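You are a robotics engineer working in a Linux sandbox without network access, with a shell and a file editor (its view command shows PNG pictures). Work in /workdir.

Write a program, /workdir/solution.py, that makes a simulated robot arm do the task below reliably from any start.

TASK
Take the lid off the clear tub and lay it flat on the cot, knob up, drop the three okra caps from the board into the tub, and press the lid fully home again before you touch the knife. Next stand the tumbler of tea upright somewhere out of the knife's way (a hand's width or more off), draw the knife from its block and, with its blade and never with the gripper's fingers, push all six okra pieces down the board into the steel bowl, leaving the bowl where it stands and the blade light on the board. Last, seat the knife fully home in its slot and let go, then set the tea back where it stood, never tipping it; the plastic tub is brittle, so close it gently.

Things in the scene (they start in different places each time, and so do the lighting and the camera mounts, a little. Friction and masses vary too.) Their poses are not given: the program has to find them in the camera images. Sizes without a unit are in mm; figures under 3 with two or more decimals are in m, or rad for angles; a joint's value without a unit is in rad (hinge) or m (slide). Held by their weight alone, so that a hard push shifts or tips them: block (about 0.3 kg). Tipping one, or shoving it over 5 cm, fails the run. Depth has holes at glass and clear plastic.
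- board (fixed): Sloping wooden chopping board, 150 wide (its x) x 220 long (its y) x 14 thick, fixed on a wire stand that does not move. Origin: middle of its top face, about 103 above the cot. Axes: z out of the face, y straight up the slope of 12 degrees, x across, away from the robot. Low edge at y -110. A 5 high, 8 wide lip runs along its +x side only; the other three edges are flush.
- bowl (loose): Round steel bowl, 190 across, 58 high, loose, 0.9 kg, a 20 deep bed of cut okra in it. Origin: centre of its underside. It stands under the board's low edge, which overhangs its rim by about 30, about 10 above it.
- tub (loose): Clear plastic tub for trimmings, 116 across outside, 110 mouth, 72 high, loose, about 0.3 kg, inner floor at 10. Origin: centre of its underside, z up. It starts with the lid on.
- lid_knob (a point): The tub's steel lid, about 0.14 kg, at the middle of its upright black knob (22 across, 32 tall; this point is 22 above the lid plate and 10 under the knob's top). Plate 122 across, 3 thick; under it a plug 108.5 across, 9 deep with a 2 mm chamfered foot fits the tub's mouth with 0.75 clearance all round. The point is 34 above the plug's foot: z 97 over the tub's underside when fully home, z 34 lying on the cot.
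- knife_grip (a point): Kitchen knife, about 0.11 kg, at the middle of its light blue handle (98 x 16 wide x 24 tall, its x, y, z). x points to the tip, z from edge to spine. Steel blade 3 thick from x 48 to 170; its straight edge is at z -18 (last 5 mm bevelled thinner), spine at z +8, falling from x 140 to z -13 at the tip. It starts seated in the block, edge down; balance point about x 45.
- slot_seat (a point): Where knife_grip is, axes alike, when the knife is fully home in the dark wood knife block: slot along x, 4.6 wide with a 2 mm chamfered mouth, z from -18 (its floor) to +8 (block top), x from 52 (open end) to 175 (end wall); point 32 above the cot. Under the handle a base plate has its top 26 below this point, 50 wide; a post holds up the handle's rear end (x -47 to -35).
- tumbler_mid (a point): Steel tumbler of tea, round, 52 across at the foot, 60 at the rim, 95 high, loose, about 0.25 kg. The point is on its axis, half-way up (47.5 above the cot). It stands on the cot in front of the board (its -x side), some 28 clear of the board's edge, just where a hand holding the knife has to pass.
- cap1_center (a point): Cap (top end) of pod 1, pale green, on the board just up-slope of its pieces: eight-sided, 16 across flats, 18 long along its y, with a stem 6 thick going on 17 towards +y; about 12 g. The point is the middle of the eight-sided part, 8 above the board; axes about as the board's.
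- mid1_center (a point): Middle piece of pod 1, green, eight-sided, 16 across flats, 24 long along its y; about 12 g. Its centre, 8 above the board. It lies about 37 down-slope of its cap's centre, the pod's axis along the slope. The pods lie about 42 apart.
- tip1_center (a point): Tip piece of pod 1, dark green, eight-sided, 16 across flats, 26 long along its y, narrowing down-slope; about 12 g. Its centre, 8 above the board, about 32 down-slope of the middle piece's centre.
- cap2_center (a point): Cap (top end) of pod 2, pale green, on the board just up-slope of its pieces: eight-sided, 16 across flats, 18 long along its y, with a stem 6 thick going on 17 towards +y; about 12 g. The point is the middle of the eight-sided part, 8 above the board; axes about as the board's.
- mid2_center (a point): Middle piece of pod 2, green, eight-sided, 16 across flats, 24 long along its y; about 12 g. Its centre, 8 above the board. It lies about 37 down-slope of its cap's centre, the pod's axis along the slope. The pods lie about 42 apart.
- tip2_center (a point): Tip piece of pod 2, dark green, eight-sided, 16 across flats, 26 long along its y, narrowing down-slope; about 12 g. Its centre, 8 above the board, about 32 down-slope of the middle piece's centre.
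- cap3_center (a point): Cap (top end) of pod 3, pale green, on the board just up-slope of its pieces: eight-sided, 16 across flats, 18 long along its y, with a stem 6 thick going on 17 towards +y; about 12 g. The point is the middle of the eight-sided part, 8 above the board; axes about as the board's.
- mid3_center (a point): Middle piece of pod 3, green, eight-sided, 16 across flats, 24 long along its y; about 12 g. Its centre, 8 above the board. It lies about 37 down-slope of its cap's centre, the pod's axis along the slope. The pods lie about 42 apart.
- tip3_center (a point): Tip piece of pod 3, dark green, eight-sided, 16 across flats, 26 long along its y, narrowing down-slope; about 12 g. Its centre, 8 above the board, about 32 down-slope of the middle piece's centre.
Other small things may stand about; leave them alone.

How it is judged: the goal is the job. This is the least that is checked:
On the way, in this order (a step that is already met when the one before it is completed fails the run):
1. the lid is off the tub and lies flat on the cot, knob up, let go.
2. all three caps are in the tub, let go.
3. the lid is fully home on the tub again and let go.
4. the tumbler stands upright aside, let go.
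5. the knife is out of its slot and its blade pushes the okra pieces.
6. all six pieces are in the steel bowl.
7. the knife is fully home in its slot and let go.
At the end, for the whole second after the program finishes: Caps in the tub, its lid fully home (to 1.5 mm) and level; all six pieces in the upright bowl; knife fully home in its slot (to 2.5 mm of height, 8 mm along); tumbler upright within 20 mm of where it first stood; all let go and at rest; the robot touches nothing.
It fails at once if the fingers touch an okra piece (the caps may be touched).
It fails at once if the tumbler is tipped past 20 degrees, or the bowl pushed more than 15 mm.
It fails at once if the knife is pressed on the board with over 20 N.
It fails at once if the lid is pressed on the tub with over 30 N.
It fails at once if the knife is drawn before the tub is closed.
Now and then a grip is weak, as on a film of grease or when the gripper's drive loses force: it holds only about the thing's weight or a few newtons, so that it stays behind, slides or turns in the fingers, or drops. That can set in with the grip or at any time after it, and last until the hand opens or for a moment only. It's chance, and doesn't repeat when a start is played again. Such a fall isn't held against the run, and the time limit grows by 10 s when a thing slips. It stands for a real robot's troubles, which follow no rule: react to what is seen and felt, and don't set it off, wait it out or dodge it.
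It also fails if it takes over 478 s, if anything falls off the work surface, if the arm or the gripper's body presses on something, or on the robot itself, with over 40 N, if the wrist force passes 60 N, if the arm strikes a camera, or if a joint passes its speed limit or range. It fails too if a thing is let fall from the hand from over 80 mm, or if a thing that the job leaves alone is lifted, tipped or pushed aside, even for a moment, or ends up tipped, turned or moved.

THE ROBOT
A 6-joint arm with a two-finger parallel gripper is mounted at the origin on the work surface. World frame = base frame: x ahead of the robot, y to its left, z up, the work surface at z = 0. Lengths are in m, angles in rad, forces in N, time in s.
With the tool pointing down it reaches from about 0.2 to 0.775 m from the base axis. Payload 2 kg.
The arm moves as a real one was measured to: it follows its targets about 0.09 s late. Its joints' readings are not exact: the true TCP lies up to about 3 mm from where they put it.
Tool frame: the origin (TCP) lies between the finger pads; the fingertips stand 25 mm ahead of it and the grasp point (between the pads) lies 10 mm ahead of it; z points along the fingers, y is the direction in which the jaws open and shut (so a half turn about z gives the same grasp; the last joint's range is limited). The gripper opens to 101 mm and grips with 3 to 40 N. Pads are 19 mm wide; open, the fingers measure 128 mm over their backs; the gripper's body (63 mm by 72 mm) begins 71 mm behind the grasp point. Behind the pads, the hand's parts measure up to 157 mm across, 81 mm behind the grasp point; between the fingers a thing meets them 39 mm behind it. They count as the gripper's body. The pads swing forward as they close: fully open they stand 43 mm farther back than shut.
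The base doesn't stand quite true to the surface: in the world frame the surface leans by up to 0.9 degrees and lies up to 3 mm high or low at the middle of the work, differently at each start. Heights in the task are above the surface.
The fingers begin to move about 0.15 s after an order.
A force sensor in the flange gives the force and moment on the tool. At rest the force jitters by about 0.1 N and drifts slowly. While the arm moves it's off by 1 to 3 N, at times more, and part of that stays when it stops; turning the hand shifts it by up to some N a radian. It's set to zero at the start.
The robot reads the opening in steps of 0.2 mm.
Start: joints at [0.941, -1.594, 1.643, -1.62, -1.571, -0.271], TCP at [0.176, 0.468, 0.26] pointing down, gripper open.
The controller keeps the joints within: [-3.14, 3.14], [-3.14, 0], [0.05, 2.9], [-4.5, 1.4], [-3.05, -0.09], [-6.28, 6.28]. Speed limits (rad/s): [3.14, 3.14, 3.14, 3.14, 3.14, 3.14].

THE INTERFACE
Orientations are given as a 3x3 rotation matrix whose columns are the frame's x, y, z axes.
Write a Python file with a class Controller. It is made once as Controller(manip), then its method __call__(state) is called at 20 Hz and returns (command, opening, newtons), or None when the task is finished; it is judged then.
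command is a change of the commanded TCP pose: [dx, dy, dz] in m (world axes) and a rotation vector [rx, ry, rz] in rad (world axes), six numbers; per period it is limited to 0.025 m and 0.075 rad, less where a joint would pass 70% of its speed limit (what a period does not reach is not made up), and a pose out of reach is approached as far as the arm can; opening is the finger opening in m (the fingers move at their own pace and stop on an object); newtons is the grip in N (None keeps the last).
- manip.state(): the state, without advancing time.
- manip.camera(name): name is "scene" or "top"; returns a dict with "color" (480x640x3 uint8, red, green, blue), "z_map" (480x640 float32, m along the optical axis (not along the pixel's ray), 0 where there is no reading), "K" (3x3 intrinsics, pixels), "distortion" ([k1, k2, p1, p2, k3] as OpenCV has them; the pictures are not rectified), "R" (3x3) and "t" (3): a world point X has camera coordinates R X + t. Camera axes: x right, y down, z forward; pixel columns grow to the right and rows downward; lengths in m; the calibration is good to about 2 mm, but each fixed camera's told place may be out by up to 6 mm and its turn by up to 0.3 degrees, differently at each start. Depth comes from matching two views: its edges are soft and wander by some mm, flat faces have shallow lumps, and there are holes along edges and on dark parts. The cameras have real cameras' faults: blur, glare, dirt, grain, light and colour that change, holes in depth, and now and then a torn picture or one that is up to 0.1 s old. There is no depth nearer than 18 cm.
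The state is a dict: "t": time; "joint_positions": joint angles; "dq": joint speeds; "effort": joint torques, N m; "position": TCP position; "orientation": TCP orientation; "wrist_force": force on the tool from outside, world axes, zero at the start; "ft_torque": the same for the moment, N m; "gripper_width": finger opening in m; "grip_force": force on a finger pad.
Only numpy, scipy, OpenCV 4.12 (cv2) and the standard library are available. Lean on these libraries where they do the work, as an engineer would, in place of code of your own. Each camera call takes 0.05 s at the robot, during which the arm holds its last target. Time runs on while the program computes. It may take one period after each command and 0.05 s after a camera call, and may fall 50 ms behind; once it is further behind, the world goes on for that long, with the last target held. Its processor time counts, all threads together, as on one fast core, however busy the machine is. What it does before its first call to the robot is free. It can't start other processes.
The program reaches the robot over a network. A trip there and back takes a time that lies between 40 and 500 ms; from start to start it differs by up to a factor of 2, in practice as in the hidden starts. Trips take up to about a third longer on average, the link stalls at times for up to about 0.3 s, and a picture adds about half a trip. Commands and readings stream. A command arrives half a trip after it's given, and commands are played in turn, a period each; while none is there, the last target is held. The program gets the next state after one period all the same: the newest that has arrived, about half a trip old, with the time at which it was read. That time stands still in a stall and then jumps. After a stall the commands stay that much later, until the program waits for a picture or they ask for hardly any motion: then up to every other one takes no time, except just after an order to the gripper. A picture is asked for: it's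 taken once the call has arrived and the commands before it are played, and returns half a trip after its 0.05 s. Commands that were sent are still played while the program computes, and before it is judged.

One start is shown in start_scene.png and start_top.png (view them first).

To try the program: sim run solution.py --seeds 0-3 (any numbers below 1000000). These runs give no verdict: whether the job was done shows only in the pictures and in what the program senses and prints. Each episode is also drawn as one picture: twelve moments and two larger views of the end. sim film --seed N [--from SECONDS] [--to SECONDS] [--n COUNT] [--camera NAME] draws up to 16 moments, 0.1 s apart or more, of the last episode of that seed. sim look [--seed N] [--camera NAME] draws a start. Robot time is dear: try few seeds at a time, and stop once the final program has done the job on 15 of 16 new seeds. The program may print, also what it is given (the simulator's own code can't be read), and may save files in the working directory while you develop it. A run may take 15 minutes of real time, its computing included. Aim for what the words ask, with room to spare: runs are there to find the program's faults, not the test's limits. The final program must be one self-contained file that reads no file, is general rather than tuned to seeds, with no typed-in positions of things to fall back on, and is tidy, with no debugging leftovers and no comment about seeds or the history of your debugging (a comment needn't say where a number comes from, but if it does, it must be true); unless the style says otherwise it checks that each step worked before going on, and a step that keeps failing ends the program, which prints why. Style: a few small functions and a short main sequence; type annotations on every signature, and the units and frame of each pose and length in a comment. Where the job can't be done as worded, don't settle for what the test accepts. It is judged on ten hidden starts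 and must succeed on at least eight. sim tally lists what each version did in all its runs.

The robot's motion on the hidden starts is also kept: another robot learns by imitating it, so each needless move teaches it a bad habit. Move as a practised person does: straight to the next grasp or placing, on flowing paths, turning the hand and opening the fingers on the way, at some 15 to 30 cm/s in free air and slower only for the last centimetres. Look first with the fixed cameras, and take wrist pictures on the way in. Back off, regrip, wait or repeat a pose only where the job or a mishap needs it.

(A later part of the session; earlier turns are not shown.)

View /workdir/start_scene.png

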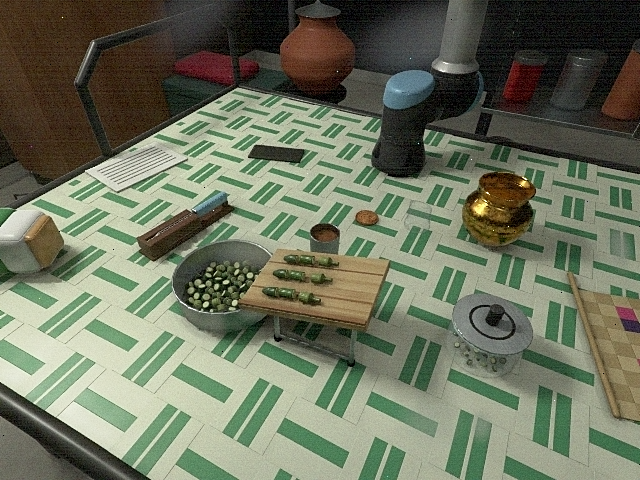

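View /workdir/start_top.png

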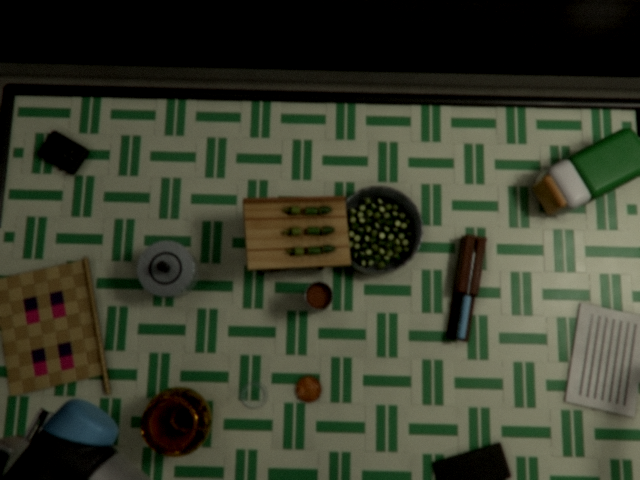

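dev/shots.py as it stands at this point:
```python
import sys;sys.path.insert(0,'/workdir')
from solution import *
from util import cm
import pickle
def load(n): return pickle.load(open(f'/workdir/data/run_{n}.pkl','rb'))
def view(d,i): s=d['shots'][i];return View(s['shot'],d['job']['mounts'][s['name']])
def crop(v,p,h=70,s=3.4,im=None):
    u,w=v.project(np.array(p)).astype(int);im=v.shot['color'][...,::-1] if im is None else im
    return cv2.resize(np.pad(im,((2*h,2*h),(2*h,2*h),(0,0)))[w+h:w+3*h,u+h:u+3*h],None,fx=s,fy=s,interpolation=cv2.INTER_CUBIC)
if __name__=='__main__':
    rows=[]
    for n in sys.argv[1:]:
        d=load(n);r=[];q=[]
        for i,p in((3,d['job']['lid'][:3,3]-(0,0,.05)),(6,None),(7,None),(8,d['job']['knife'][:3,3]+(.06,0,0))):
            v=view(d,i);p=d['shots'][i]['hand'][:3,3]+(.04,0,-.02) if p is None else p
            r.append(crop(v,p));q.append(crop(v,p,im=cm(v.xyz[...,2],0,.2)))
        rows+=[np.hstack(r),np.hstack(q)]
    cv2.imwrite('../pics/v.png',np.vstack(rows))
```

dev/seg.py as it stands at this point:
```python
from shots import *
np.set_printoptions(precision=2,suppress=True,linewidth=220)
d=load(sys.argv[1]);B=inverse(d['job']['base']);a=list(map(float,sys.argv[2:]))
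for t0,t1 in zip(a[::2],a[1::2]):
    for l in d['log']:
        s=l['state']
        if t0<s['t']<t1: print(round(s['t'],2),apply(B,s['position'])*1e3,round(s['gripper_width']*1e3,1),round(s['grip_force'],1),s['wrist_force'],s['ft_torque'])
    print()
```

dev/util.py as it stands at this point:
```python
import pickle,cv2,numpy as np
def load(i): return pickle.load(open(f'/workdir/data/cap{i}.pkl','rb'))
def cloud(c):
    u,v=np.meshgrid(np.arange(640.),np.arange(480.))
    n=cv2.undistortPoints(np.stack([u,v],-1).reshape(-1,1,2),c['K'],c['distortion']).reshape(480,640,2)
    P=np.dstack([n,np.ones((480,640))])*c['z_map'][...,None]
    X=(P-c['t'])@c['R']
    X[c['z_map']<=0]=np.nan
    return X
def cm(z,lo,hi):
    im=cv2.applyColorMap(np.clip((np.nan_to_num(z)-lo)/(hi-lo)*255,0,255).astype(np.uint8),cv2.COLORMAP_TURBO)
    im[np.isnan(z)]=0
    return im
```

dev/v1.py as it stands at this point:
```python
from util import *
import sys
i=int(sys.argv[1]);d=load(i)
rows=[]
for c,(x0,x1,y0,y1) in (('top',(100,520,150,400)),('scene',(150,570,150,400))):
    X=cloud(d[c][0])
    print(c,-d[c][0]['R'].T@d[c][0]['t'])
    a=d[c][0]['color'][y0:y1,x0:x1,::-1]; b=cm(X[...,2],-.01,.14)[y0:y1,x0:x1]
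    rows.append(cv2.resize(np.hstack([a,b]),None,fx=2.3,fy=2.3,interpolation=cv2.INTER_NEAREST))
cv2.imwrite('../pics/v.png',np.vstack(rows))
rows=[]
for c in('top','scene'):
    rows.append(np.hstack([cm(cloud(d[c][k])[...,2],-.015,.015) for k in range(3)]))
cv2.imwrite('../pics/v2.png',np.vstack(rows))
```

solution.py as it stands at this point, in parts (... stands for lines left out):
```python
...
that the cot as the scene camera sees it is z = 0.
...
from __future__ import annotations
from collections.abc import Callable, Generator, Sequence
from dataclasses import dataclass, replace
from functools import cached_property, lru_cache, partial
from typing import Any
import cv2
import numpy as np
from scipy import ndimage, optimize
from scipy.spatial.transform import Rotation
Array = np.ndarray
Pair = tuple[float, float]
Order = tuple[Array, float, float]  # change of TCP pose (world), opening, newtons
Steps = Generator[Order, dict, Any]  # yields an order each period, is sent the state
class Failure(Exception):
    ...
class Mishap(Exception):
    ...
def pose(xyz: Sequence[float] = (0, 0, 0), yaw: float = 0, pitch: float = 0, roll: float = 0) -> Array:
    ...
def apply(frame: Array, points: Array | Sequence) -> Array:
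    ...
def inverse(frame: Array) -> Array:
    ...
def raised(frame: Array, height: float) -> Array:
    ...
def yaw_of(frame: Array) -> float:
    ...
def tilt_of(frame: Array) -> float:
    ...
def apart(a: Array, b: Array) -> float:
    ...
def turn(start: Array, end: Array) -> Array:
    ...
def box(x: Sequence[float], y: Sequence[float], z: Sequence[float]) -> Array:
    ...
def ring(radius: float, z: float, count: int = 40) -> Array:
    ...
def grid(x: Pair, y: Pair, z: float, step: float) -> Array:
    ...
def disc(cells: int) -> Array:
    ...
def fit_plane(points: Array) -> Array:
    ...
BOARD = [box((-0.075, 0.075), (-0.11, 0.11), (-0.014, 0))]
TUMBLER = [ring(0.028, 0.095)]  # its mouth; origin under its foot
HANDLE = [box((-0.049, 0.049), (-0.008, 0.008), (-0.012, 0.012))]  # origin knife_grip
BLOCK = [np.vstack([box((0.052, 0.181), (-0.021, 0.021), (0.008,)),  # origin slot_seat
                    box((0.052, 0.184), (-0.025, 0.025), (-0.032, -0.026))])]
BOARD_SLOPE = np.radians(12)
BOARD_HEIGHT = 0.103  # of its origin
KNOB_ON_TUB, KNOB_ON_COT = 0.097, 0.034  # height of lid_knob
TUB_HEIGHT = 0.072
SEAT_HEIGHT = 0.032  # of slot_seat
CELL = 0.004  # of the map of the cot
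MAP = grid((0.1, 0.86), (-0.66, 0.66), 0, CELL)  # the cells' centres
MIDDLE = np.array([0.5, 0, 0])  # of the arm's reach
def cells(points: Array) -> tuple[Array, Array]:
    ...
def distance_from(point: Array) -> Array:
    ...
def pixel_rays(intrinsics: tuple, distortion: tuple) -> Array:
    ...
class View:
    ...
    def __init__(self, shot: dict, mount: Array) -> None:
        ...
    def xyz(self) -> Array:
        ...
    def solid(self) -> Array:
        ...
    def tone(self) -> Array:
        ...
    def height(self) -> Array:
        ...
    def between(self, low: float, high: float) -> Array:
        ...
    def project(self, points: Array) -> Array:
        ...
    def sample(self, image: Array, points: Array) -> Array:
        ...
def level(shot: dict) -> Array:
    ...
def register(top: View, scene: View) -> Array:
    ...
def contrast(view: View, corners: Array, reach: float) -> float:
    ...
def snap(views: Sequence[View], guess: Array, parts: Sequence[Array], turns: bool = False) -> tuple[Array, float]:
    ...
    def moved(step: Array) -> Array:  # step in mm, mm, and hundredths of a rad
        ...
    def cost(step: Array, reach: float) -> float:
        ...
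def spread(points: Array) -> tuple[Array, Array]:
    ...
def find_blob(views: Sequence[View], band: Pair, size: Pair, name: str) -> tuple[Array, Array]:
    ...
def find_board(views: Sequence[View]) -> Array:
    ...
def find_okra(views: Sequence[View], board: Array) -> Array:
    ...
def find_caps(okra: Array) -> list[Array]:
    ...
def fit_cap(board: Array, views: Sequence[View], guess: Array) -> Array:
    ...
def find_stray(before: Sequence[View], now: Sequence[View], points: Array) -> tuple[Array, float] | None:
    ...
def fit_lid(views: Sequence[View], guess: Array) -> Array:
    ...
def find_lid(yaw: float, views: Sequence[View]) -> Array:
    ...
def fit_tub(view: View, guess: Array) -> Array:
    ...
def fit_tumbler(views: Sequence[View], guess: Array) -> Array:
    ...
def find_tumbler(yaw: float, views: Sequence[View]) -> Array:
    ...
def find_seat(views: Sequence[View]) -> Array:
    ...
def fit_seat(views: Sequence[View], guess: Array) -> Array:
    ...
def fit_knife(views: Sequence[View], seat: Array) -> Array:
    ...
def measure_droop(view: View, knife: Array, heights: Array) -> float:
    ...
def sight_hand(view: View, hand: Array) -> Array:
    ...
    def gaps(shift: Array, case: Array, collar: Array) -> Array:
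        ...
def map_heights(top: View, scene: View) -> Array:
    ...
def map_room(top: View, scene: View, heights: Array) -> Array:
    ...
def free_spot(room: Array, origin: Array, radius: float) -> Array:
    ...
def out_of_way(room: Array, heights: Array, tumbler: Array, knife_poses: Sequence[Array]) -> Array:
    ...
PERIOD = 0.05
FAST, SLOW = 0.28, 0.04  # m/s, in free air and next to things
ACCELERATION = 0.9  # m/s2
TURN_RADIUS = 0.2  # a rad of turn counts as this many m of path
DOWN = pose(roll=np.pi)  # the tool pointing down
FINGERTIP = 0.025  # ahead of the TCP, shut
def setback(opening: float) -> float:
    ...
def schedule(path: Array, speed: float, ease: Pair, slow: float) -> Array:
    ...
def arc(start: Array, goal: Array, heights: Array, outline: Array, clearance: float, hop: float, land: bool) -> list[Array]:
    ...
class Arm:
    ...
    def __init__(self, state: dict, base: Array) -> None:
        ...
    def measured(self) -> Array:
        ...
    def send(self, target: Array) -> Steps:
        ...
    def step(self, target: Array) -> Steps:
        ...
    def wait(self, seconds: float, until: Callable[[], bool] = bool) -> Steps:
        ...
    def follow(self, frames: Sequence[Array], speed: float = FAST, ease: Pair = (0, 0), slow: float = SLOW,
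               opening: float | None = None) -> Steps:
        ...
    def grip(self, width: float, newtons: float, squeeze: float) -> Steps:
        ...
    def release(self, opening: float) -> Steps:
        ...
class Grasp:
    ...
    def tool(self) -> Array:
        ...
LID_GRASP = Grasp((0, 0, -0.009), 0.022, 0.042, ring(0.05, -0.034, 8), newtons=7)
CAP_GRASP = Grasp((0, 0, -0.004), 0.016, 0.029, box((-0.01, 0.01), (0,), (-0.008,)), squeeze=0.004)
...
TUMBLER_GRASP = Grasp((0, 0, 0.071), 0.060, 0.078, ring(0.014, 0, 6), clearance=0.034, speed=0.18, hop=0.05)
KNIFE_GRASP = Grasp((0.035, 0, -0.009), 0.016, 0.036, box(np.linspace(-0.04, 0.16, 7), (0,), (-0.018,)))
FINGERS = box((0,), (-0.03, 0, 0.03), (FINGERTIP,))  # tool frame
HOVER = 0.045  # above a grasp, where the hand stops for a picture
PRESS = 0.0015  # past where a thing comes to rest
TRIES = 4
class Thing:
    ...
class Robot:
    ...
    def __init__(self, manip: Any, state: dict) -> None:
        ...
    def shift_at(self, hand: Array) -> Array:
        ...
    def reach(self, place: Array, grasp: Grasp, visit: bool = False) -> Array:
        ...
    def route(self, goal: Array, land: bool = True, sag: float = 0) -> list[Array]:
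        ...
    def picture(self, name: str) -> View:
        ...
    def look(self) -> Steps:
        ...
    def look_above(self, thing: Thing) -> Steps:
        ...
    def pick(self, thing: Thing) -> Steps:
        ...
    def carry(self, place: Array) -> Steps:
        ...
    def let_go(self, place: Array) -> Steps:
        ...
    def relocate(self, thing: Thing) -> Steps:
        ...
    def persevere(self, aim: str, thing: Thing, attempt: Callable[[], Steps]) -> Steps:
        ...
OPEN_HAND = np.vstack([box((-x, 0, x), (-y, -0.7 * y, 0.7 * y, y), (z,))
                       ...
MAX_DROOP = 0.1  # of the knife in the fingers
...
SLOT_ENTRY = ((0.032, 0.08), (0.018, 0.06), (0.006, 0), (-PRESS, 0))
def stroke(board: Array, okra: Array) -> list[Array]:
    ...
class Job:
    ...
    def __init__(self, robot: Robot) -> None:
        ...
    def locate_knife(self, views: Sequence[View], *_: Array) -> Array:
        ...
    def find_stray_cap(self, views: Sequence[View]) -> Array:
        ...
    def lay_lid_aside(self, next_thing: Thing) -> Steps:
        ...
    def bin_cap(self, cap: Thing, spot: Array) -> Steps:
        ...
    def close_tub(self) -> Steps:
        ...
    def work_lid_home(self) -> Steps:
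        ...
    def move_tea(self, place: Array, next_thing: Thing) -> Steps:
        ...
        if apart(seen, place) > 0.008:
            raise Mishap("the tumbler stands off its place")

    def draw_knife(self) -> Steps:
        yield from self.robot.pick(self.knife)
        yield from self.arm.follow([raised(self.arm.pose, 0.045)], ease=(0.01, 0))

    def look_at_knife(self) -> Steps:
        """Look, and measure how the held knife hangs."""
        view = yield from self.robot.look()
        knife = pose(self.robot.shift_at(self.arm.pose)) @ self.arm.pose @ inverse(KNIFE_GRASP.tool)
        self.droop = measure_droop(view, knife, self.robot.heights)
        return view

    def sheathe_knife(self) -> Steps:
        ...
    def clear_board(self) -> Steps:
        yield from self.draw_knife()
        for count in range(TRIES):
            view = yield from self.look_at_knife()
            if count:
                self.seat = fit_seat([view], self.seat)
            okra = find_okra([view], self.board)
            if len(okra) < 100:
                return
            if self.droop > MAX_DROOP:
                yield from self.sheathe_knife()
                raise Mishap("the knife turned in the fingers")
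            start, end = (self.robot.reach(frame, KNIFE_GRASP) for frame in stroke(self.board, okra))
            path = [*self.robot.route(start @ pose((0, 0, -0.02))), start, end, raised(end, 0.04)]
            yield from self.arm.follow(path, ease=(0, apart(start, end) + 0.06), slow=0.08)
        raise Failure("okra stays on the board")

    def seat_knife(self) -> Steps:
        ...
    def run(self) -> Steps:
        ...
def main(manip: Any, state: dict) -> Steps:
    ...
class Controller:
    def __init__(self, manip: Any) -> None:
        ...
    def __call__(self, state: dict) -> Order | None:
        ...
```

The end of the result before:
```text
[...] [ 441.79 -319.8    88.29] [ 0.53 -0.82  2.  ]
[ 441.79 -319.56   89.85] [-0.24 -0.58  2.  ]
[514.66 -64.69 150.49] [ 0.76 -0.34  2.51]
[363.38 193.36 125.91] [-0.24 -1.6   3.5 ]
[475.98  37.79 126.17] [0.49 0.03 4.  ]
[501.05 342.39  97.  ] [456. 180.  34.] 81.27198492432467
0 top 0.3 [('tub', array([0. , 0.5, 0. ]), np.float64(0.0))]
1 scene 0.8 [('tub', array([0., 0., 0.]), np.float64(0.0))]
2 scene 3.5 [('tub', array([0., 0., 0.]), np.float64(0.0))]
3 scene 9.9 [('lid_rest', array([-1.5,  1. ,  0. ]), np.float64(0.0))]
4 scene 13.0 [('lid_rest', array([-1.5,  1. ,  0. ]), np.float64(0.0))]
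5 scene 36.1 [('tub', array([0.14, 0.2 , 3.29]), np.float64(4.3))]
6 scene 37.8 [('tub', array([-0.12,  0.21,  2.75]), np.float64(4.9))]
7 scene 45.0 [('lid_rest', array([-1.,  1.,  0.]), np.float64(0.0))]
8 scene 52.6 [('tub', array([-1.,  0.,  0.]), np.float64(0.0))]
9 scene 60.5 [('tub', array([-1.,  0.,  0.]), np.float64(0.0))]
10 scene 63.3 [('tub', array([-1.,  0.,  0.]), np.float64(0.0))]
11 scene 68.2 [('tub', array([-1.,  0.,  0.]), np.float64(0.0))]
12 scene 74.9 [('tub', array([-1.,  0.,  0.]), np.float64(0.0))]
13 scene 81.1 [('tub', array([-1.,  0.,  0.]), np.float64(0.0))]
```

```bash
cd /workdir/dev; cat > lidstat.py <<'EOF'
from shots import *
np.set_printoptions(precision=2,suppress=True,linewidth=220)
for n in sys.argv[1:]:
    d=load(n);L=d['log'];B=inverse(d['job']['base'])
    S=[l['state'] for l in L]
    g=np.array([s['grip_force'] for s in S]);w=np.array([s['gripper_width'] for s in S])*1e3;t=np.array([s['t'] for s in S])
    P=apply(B,[s['position'] for s in S])*1e3;F=np.array([s['wrist_force'] for s in S]);M=np.array([s['ft_torque'] for s in S])
    lab,k=ndimage.label((g>0.05)&(abs(w-21.5)<1.5))
    for i in range(1,k+1):
        m=np.flatnonzero(lab==i)
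        if len(m)<30: continue
        if P[m[0],2]>90:
            a=m[:25];up=P[a,2]-P[m[1],2];b=a[(up>1)&(up<6)]
            print(n,'lift',t[m[0]].round(1),'dM',(M[b].mean(0)-M[m[0]-4:m[0]-1].mean(0))[:2])
        if P[m[-1],2]>90:
            a=m[-45:];up=P[a,2]-P[m[-1],2];free=np.median(F[a[(up>12)&(up<28)],2]);b=a[(up>2.5)&(up<9)]
            print(n,'   put',t[m[-1]].round(1),'early',F[b,2]-free,'end',(F[m[-2],2]-free).round(1),'noise',(F[a[(up>10)&(up<28)],2]-free).max().round(1))
EOF
python3 lidstat.py 3009 4705 9786 0549 1777 3672 7526 4066 7181 1741; python3 seg.py 4705 48.2 52.6
```

View /workdir/pics/film_32_1.png

```text
3009 lift 4.8 dM [-0.06 -0.36]
3009    put 33.2 early [0.44 3.57 4.06 3.98] end 6.7 noise 1.0
3009 lift 40.8 dM [-0.07 -0.05]
3009    put 49.6 early [-0.65 -0.61  0.57] end 13.3 noise 0.3
4705 lift 7.3 dM [-0.01  0.01]
4705    put 36.0 early [0.02 0.3  0.4 ] end 15.7 noise 0.9
9786 lift 7.5 dM [-0.    0.02]
9786    put 34.3 early [ 0.09  0.33 -0.31 -0.2 ] end 10.5 noise 0.4
0549 lift 5.6 dM [ 0.02 -0.33]
0549    put 30.4 early [0.07 1.04 5.84 0.81 1.93] end 10.6 noise 0.4
1777 lift 5.0 dM [-0.02 -0.37]
1777    put 29.3 early [-0.42  0.92  1.1   0.2   0.89] end 12.0 noise 1.4
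3672 lift 6.9 dM [-0.03 -0.29]
3672    put 33.6 early [1.42 5.36 4.37 1.38] end 9.7 noise 1.9
7526 lift 6.9 dM [-0.    0.01]
7526    put 33.9 early [ 0.12 -0.33  0.05 -0.09] end 11.5 noise 0.9
7181 lift 5.8 dM [ 0.05 -0.42]
1741 lift 5.0 dM [ 0.06 -0.29]
1741    put 29.1 early [ 0.29 -0.01  0.42  0.82] end 11.1 noise 1.3
48.23 [445.68 334.14  49.32] 36.0 0.0 [-7.03  0.44  0.94] [-0.   -0.01 -0.04]
48.28 [445.71 334.15  49.33] 35.5 0.0 [-6.83  0.1   0.55] [-0.01 -0.01 -0.05]
48.33 [445.71 334.16  49.34] 29.9 0.0 [-7.02  0.3   0.71] [-0.01  0.01 -0.04]
48.38 [445.72 334.16  49.34] 23.6 0.0 [-7.16  0.22  0.78] [-0.01 -0.   -0.05]
48.44 [445.71 334.05  49.34] 16.3 1.8 [-8.45 -5.26  2.74] [-1.54  0.3  -0.02]
48.48 [445.73 333.99  49.39] 15.6 11.0 [-8.18 -1.62  2.33] [-0.58  0.32 -0.07]
48.53 [445.73 333.99  49.4 ] 15.6 11.0 [-8.   -1.56  2.5 ] [-0.61  0.3  -0.08]
48.59 [445.71 333.99  49.38] 15.6 11.0 [-7.85 -1.38  2.62] [-0.59  0.31 -0.07]
48.64 [445.72 333.98  49.38] 15.6 11.0 [-7.68 -1.78  2.05] [-0.58  0.31 -0.1 ]
48.68 [445.73 333.98  49.38] 15.6 11.0 [-8.03 -1.53  2.17] [-0.58  0.3  -0.07]
48.73 [445.73 333.99  49.4 ] 15.6 11.0 [-8.14 -1.6   2.44] [-0.59  0.3  -0.08]
48.79 [445.73 333.98  49.38] 15.6 11.0 [-7.9  -1.64  2.55] [-0.58  0.31 -0.07]
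48.83 [445.72 333.99  49.38] 15.6 11.0 [-7.99 -1.47  2.33] [-0.59  0.3  -0.09]
48.88 [445.72 333.98  49.38] 15.6 11.0 [-7.97 -1.23  2.22] [-0.58  0.31 -0.07]
48.94 [445.71 333.98  49.43] 15.6 10.7 [-7.33 -1.4   0.16] [-0.49  0.02 -0.08]
48.99 [445.63 333.95  49.66] 15.6 10.5 [-7.2  -0.48 -1.44] [-0.3   0.03 -0.07]
49.04 [445.54 333.96  50.45] 15.6 10.5 [-7.09 -1.32 -1.22] [-0.25  0.07 -0.06]
49.08 [445.53 333.96  51.61] 15.6 10.5 [-7.66 -1.07 -1.11] [-0.25  0.06 -0.06]
49.14 [445.55 333.96  53.71] 15.6 10.5 [-7.41 -1.31 -1.03] [-0.33  0.08 -0.08]
49.19 [445.57 333.96  55.68] 15.6 10.5 [-7.1  -1.   -2.32] [-0.29  0.09 -0.04]
49.24 [445.57 333.96  57.91] 15.6 10.5 [-6.88 -0.4  -2.4 ] [-0.26  0.07 -0.06]
49.28 [445.52 333.95  60.24] 15.6 10.5 [-7.48 -0.16 -2.29] [-0.17  0.05 -0.06]
49.34 [445.44 333.96  64.98] 15.6 10.5 [-7.98  0.13 -2.6 ] [-0.08  0.06 -0.05]
49.38 [445.45 334.    69.7 ] 15.6 10.5 [-7.41  0.53 -2.17] [ 0.01  0.03 -0.05]
49.43 [445.56 334.08  76.38] 15.6 10.6 [-7.4  -0.13 -1.89] [-0.    0.02 -0.05]
49.49 [445.74 334.16  84.01] 15.6 10.6 [-7.78  0.89 -1.26] [-0.    0.02 -0.05]
49.54 [445.87 334.23  89.05] 15.6 10.6 [-7.18  0.24 -0.57] [ 0.01  0.02 -0.05]
50.21 [445.65 334.12  94.24] 15.6 10.6 [-7.74 -0.39 -0.56] [-0.02  0.04 -0.06]
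50.27 [445.64 334.13  94.25] 15.6 10.6 [-7.55 -0.52 -1.01] [-0.01  0.03 -0.06]
50.31 [445.64 334.12  94.23] 15.6 10.6 [-7.3  -0.24 -0.75] [-0.02  0.04 -0.06]
50.37 [445.64 334.12  94.24] 15.6 10.6 [-7.23 -0.31 -0.41] [ 0.02  0.02 -0.06]
50.42 [445.65 334.13  94.24] 15.6 10.6 [-7.3  -0.49 -0.69] [-0.01  0.04 -0.03]
50.47 [445.65 334.12  94.24] 15.6 10.6 [-7.48 -0.39 -0.51] [-0.01  0.02 -0.05]
50.52 [445.64 334.12  94.24] 15.6 10.6 [-7.55 -0.45 -0.66] [-0.01  0.03 -0.05]
50.56 [445.63 334.13  94.23] 15.6 10.6 [-7.4  -0.35 -0.75] [-0.    0.01 -0.05]
50.62 [445.59 334.15  94.18] 15.6 10.6 [-7.27 -0.65 -0.67] [ 0.    0.03 -0.04]
50.66 [445.49 334.17  94.03] 15.6 10.6 [-7.27 -0.1  -0.54] [ 0.   -0.   -0.06]
50.71 [445.06 334.18  93.5 ] 15.6 10.6 [-7.28  0.01 -0.8 ] [-0.02 -0.01 -0.05]
50.77 [444.23 334.3   92.57] 15.6 10.6 [-7.1  -0.13 -1.11] [ 0.01  0.02 -0.05]
50.82 [443.28 334.41  91.56] 15.6 10.6 [-7.14  0.43 -1.02] [ 0.01  0.05 -0.05]
50.86 [442.42 334.52  90.65] 15.6 10.6 [-7.17  0.51 -1.04] [-0.01  0.07 -0.04]
50.92 [441.23 334.67  89.38] 15.6 10.6 [-6.47  0.96 -0.21] [ 0.01  0.09 -0.05]
50.97 [440.23 334.79  88.31] 15.6 10.6 [-7.11  0.81  0.14] [-0.01  0.07 -0.04]
51.02 [439.28 334.91  87.3 ] 15.6 10.6 [-7.35  0.31 -0.04] [ 0.01  0.1  -0.03]
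51.07 [438.38 335.03  86.29] 15.6 10.6 [-7.03  0.81 -0.91] [ 0.01  0.11 -0.05]
51.11 [437.55 335.14  85.39] 15.6 10.5 [-7.55  0.13 -1.02] [ 0.    0.15 -0.06]
51.17 [436.39 335.27  84.12] 15.6 10.6 [-8.22  0.68 -1.13] [ 0.02  0.16 -0.06]
51.21 [435.57 335.37  83.2 ] 15.6 10.6 [-8.03  0.74 -1.47] [ 0.01  0.19 -0.04]
51.26 [434.69 335.5   81.97] 15.6 10.6 [-8.11  0.98 -1.85] [ 0.02  0.23 -0.06]
51.32 [434.01 335.6   80.29] 15.6 10.6 [-7.7   0.97 -0.47] [ 0.01  0.23 -0.04]
51.37 [433.8  335.69  78.65] 15.6 10.6 [-7.39  0.45 -1.  ] [ 0.02  0.2  -0.05]
51.42 [433.72 335.62  76.76] 15.6 10.6 [-7.05  0.9  -0.5 ] [ 0.02  0.19 -0.04]
51.46 [433.7  335.61  75.16] 15.6 10.6 [-7.91  1.17 -1.41] [ 0.02  0.18 -0.05]
51.52 [433.71 335.61  72.9 ] 15.6 10.6 [-7.73 -0.64 -0.45] [ 0.01  0.18 -0.06]
51.56 [433.71 335.6   71.3 ] 15.6 10.6 [-7.84  0.03 -0.97] [ 0.01  0.15 -0.03]
51.62 [433.69 335.59  69.11] 15.6 10.6 [-8.12  0.55 -0.59] [ 0.01  0.17 -0.05]
51.66 [433.64 335.59  67.64] 15.6 10.6 [-7.84  0.22 -0.96] [ 0.    0.17 -0.05]
51.72 [433.65 335.59  65.79] 15.6 10.6 [-7.41  0.63 -0.81] [-0.04  0.14 -0.03]
51.76 [433.67 335.59  64.57] 15.6 10.6 [-7.59  1.01  0.09] [-0.08  0.13 -0.06]
51.82 [433.7  335.57  62.91] 15.6 10.6 [-7.32 -0.19 -0.51] [-0.09  0.1  -0.06]
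51.87 [433.73 335.57  61.5 ] 15.6 10.6 [-7.12 -0.56  0.16] [-0.1   0.09 -0.05]
51.92 [433.74 335.56  60.09] 15.6 10.6 [-7.37 -0.45 -0.11] [-0.12  0.08 -0.05]
51.97 [433.74 335.56  58.68] 15.6 10.6 [-8.49  0.2  -0.16] [-0.11  0.06 -0.07]
52.01 [433.76 335.56  57.48] 15.6 10.6 [-7.77 -0.77 -0.06] [-0.14  0.06 -0.04]
52.07 [433.83 335.55  55.69] 15.6 10.6 [-8.01 -1.23 -0.69] [-0.15  0.02 -0.07]
52.11 [433.89 335.56  54.28] 15.6 10.6 [-7.47 -0.44 -0.76] [-0.12  0.01 -0.05]
52.17 [433.84 335.55  52.1 ] 15.6 10.6 [-7.65 -0.22 -0.69] [-0.09  0.02 -0.05]
52.21 [433.78 335.55  50.57] 15.6 10.6 [-7.35 -0.19 -0.95] [-0.05  0.03 -0.06]
52.26 [433.73 335.55  49.14] 15.8 9.6 [-11.8   -1.2   13.72] [-0.57  1.57 -0.06]
52.32 [433.91 335.57  48.69] 15.8 9.8 [-11.93  -3.42  14.11] [-1.15  1.58 -0.07]
52.37 [433.98 335.58  48.54] 15.8 9.9 [-11.85  -3.4   14.45] [-1.22  1.62 -0.07]
52.41 [433.99 335.58  48.51] 15.8 9.9 [-12.4   -3.61  14.09] [-1.25  1.67 -0.06]
52.47 [433.99 335.61  48.47] 17.0 0.0 [-7.57  0.65  0.95] [ 0.08  0.01 -0.03]
52.52 [433.87 335.65  48.08] 22.8 0.0 [-7.19  0.04  0.99] [-0.02  0.01 -0.05]
52.57 [433.83 335.64  47.92] 29.2 0.0 [-7.16  0.01  1.07] [-0.03  0.   -0.05]
```

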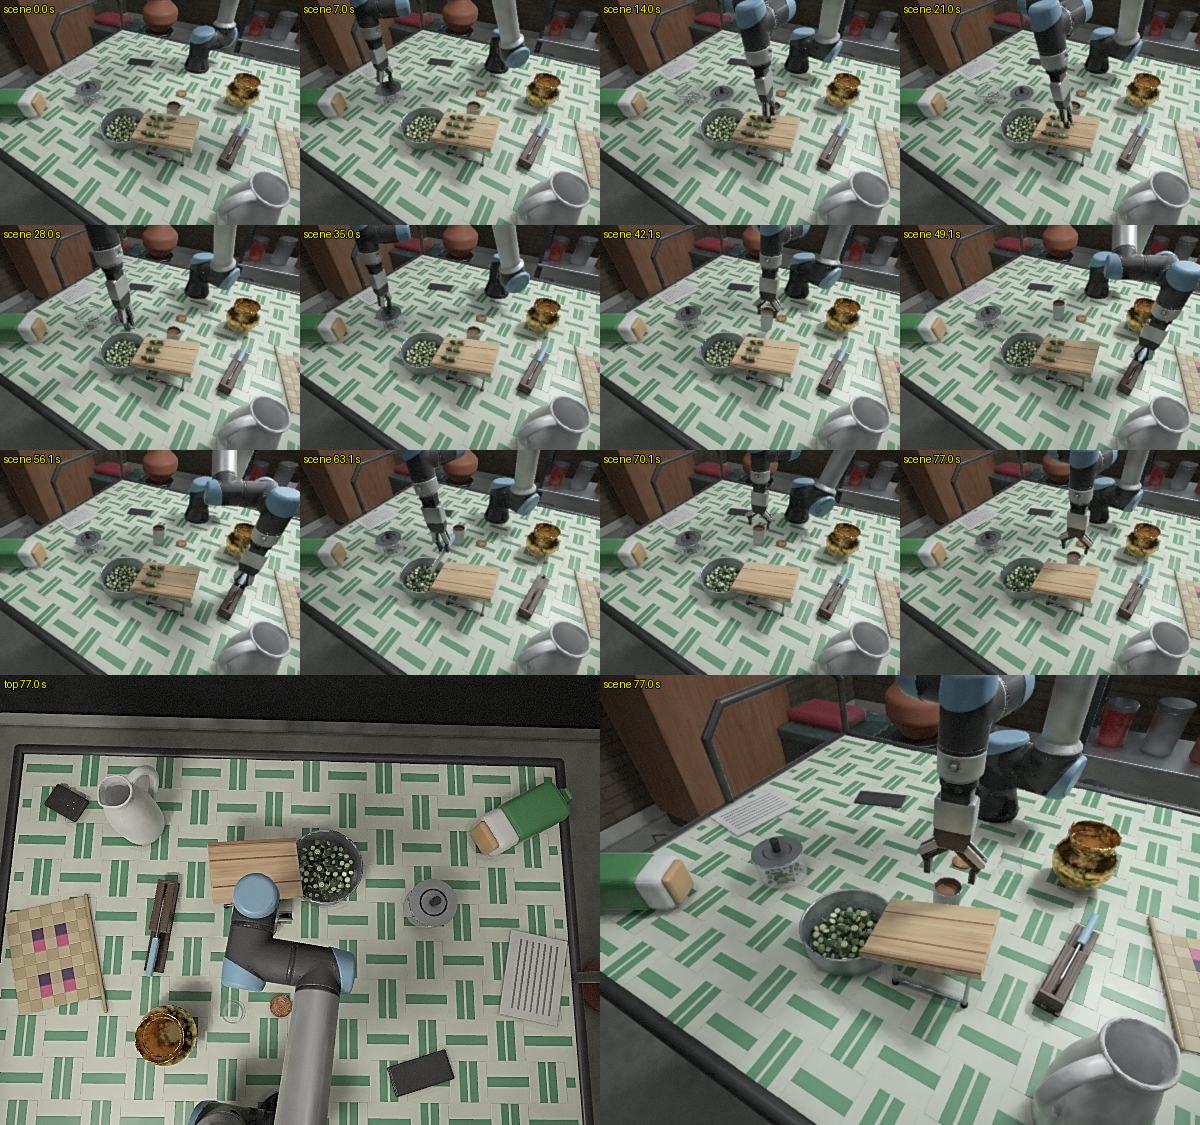

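```bash
cd /workdir/dev; cat > t10.py <<'EOF'
from shots import *
np.set_printoptions(precision=2,suppress=True,linewidth=220)
tiles=[]
for n,idx in (('4705',None),('3009',None)):
    d=load(n);S=np.array(d['job']['sightings'])
    for i,s in enumerate(d['shots']):
        l=min(d['log'],key=lambda l:abs(l['state']['t']-s['t']))
        if not any('look_at_knife' in w for w in l['where']) and not(abs(l['state']['gripper_width']-.0156)<.001 and l['state']['t']>45): continue
        v=view(d,i);sh=sight_hand(v,s['hand']);k=pose(sh)@s['hand']@inverse(KNIFE_GRASP.tool)
        print(n,i,s['t'],np.degrees(measure_droop(v,k,d['job']['heights'])))
        p=apply(k,(.06,0,0));im=v.shot['color'][...,::-1].copy()
        a=crop(v,p,60,3.3);b=crop(v,p,60,3.3,im=cm(v.xyz[...,2],0,.2))
        P=apply(inverse(k),v.between(.04,.25));P=P[(abs(P[:,1])<.009)&(abs(P[:,0]-.06)<.13)]
        c=np.full((396,396,3),255,np.uint8);f=lambda x,z:(int((x+.07)*1500),int(200-z*1500))
        for x,y,z in P: cv2.circle(c,f(x,z),1,(0,0,0),-1)
        cv2.polylines(c,[np.array([f(*q) for q in((-.049,.012),(.049,.012),(.049,.008),(.14,.008),(.17,-.013),(.17,-.018),(.048,-.018),(.048,-.012),(-.049,-.012))])],True,(0,0,255))
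        tiles.append(np.vstack([a,b,c]))
cv2.imwrite('../pics/v.png',np.hstack(tiles))
EOF
python3 t10.py
```

View /workdir/pics/v.png

```text
4705 6 50.1667 10.027262672978988
4705 8 57.675 0.0
4705 9 62.4583 2.274169231748848
3009 10 63.2833 4.4723460717743055
3009 11 68.2417 2.3812821845446965
```

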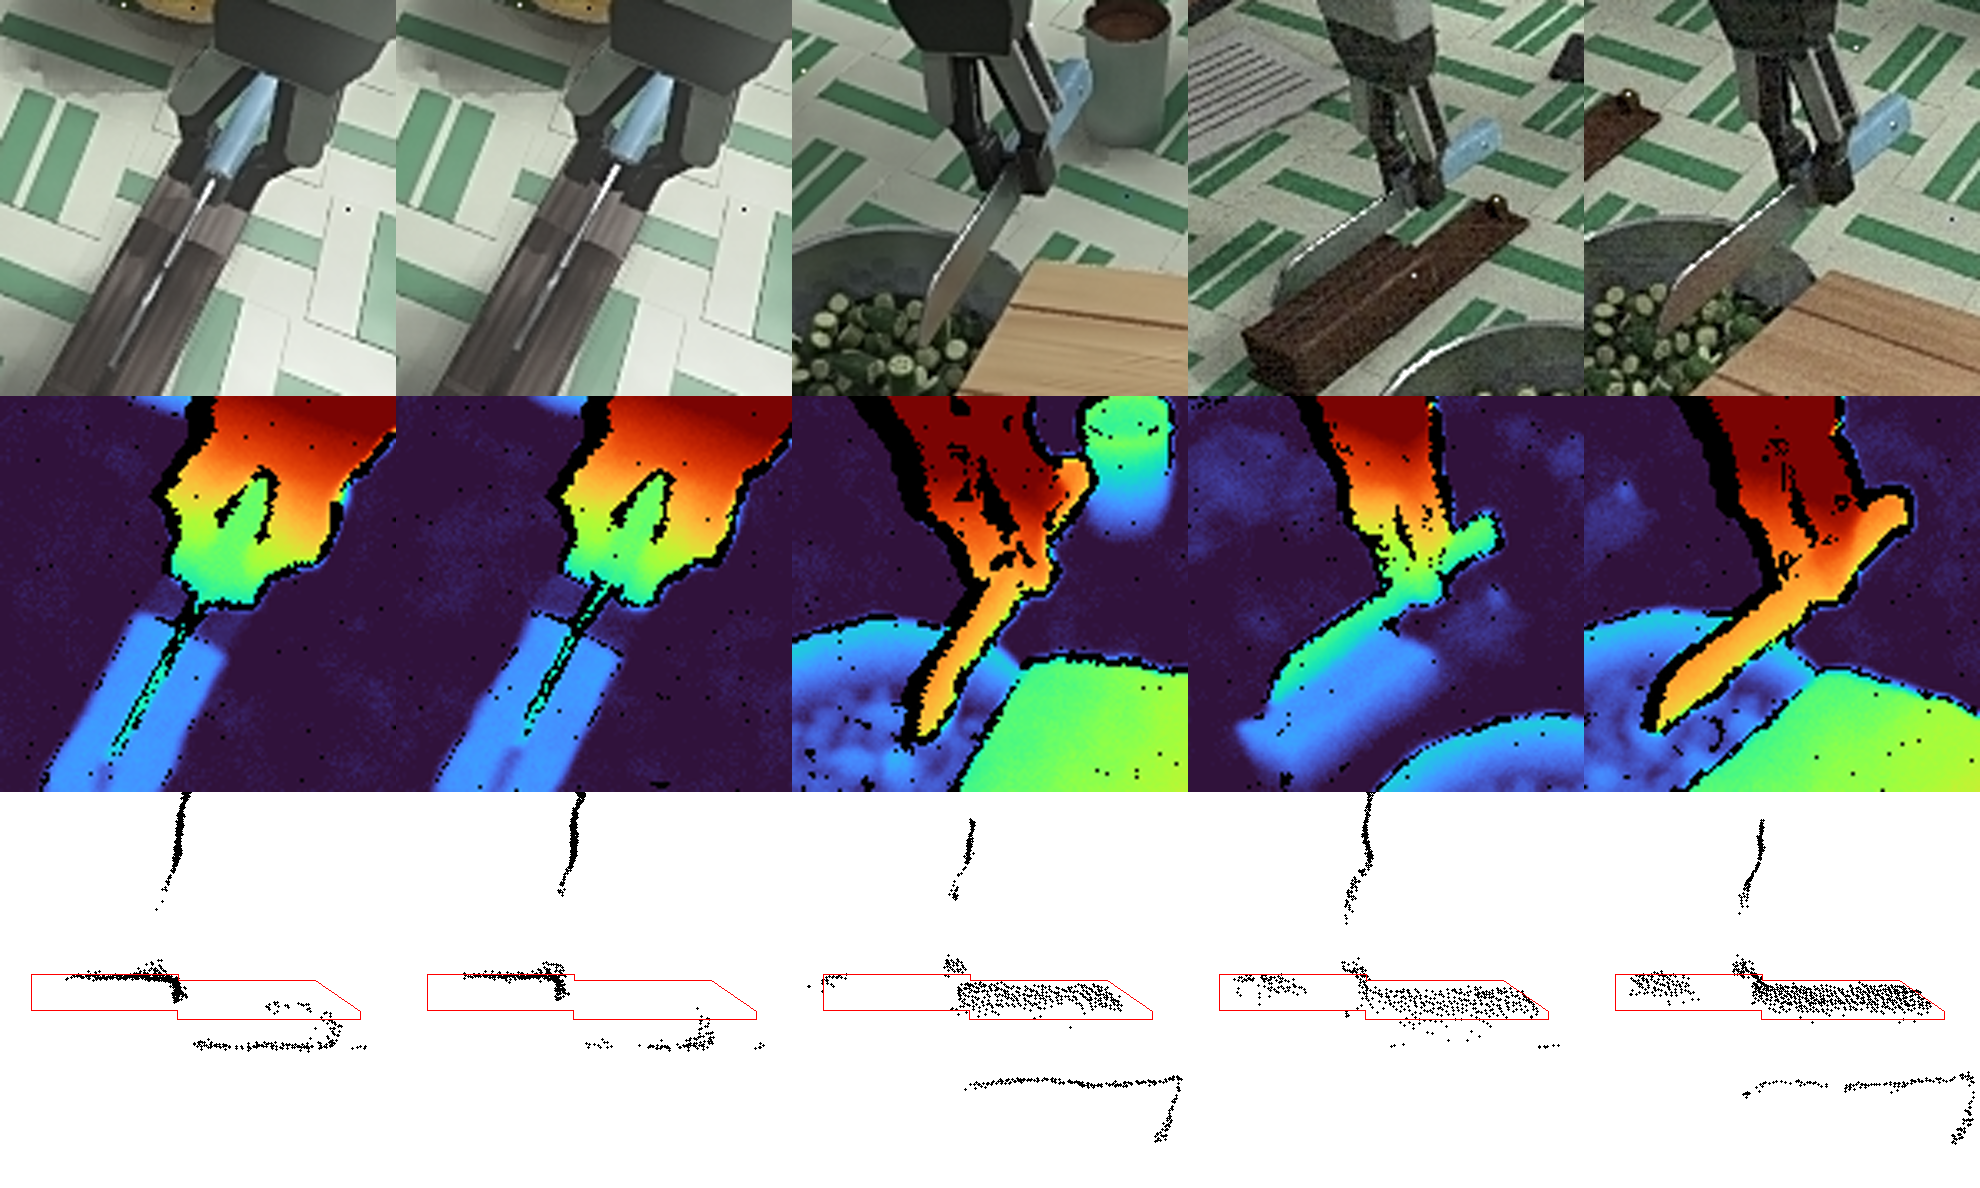

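```bash
cd /workdir/dev; cat > t11.py <<'EOF'
from shots import *
np.set_printoptions(precision=1,suppress=True,linewidth=220)
from util import load as lc
def rear(view,seat):
    along = np.arange(-0.1, -0.02, 0.0005)
    top = apply(seat, box(along, (-0.003, 0, 0.003), (0.012,))).reshape(-1, 3, 3)
    t=view.sample(view.tone, top)
    blue = t[..., 2].mean(1)
    blue2=t[...,1:].sum(2).mean(1)
    out=[]
    for b in (blue,blue2):
        g=ndimage.gaussian_filter1d(b,4,order=1);out.append((along[g.argmax()]+.049)*1e3)
    return out,blue2
rows=[]
for n in '3009 4705 9786 0549 1777 3672 7526 4066 7181 1741'.split():
    d=load(n);v0=[view(d,0),view(d,1)];seat=find_seat(v0);r=[];q=[]
    for i,s in enumerate(d['shots']):
        v=view(d,i);o,b=rear(v,seat);r.append('%.1f/%.1f'%tuple(o))
        q.append(cv2.resize(v.sample(v.shot['color'][...,::-1].copy(),apply(seat,grid((-.1,.09),(-.02,.02),.012,.0005))),None,fx=.5,fy=.5))
    print(n,*r)
    rows.append(np.hstack(q+[q[0]*0]*(14-len(q))))
cv2.imwrite('../pics/v.png',cv2.resize(np.hstack([np.vstack(rows[:5]),np.vstack(rows[5:])]),None,fx=1.5,fy=1.5))
EOF
python3 t11.py
```

View /workdir/pics/v.png

```text
3009 -1.5/-1.5 -14.5/1.0 -6.5/0.5 -14.5/0.5 -5.5/0.5 -14.0/0.5 -15.0/1.0 -14.5/1.5 -7.0/0.5 -15.5/1.0 -15.5/2.5 -16.0/3.5 -15.5/0.5 -14.0/0.5
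4705 0.5/-0.5 6.0/5.0 5.5/5.0 6.0/4.5 6.0/4.5 6.0/4.5 -46.0/-45.0 -6.0/-8.5 -45.5/-44.5 -48.5/23.5 -7.5/-9.0 -7.5/-9.5
9786 0.0/0.0 -0.5/3.0 -0.5/3.0 -0.5/3.0 -0.5/3.0 -1.0/2.5 -28.0/25.0 -27.5/25.0 -2.0/1.0 -2.5/0.5
0549 -1.0/-1.5 5.0/5.0 5.0/4.5 4.5/4.0 4.5/4.5 4.5/4.5 9.5/-33.0 9.0/9.0 3.5/3.5 3.5/3.0
1777 -0.5/-1.0 -22.0/-3.0 -22.0/-3.0 -22.0/-3.0 -22.0/-3.0 -22.0/-3.5 -22.0/-3.0 -22.0/-3.5 -22.0/-3.5 -22.0/-3.5
3672 -0.5/-0.5 5.0/4.5 5.0/5.5 5.5/5.5 5.5/5.5 5.5/-27.5 -12.5/23.5 -24.5/13.5 3.5/4.0 3.5/3.5
7526 -2.5/-3.5 0.0/-13.5 0.5/-14.0 0.0/-13.5 0.5/-14.0 -1.0/-2.5 -32.5/-14.0 -32.0/-14.0 1.5/-13.5 -1.0/-14.0
4066 -3.0/-3.0 2.0/1.5 2.0/1.5
7181 -4.5/-4.5 1.5/-1.0 1.0/-1.5 0.5/-1.0
1741 -1.0/-1.5 4.0/-24.0 4.5/-24.0 4.0/-24.0 4.0/-24.0 4.0/-24.0 -41.5/-24.0 -16.0/-16.0 2.5/-24.0 2.5/-24.0
```

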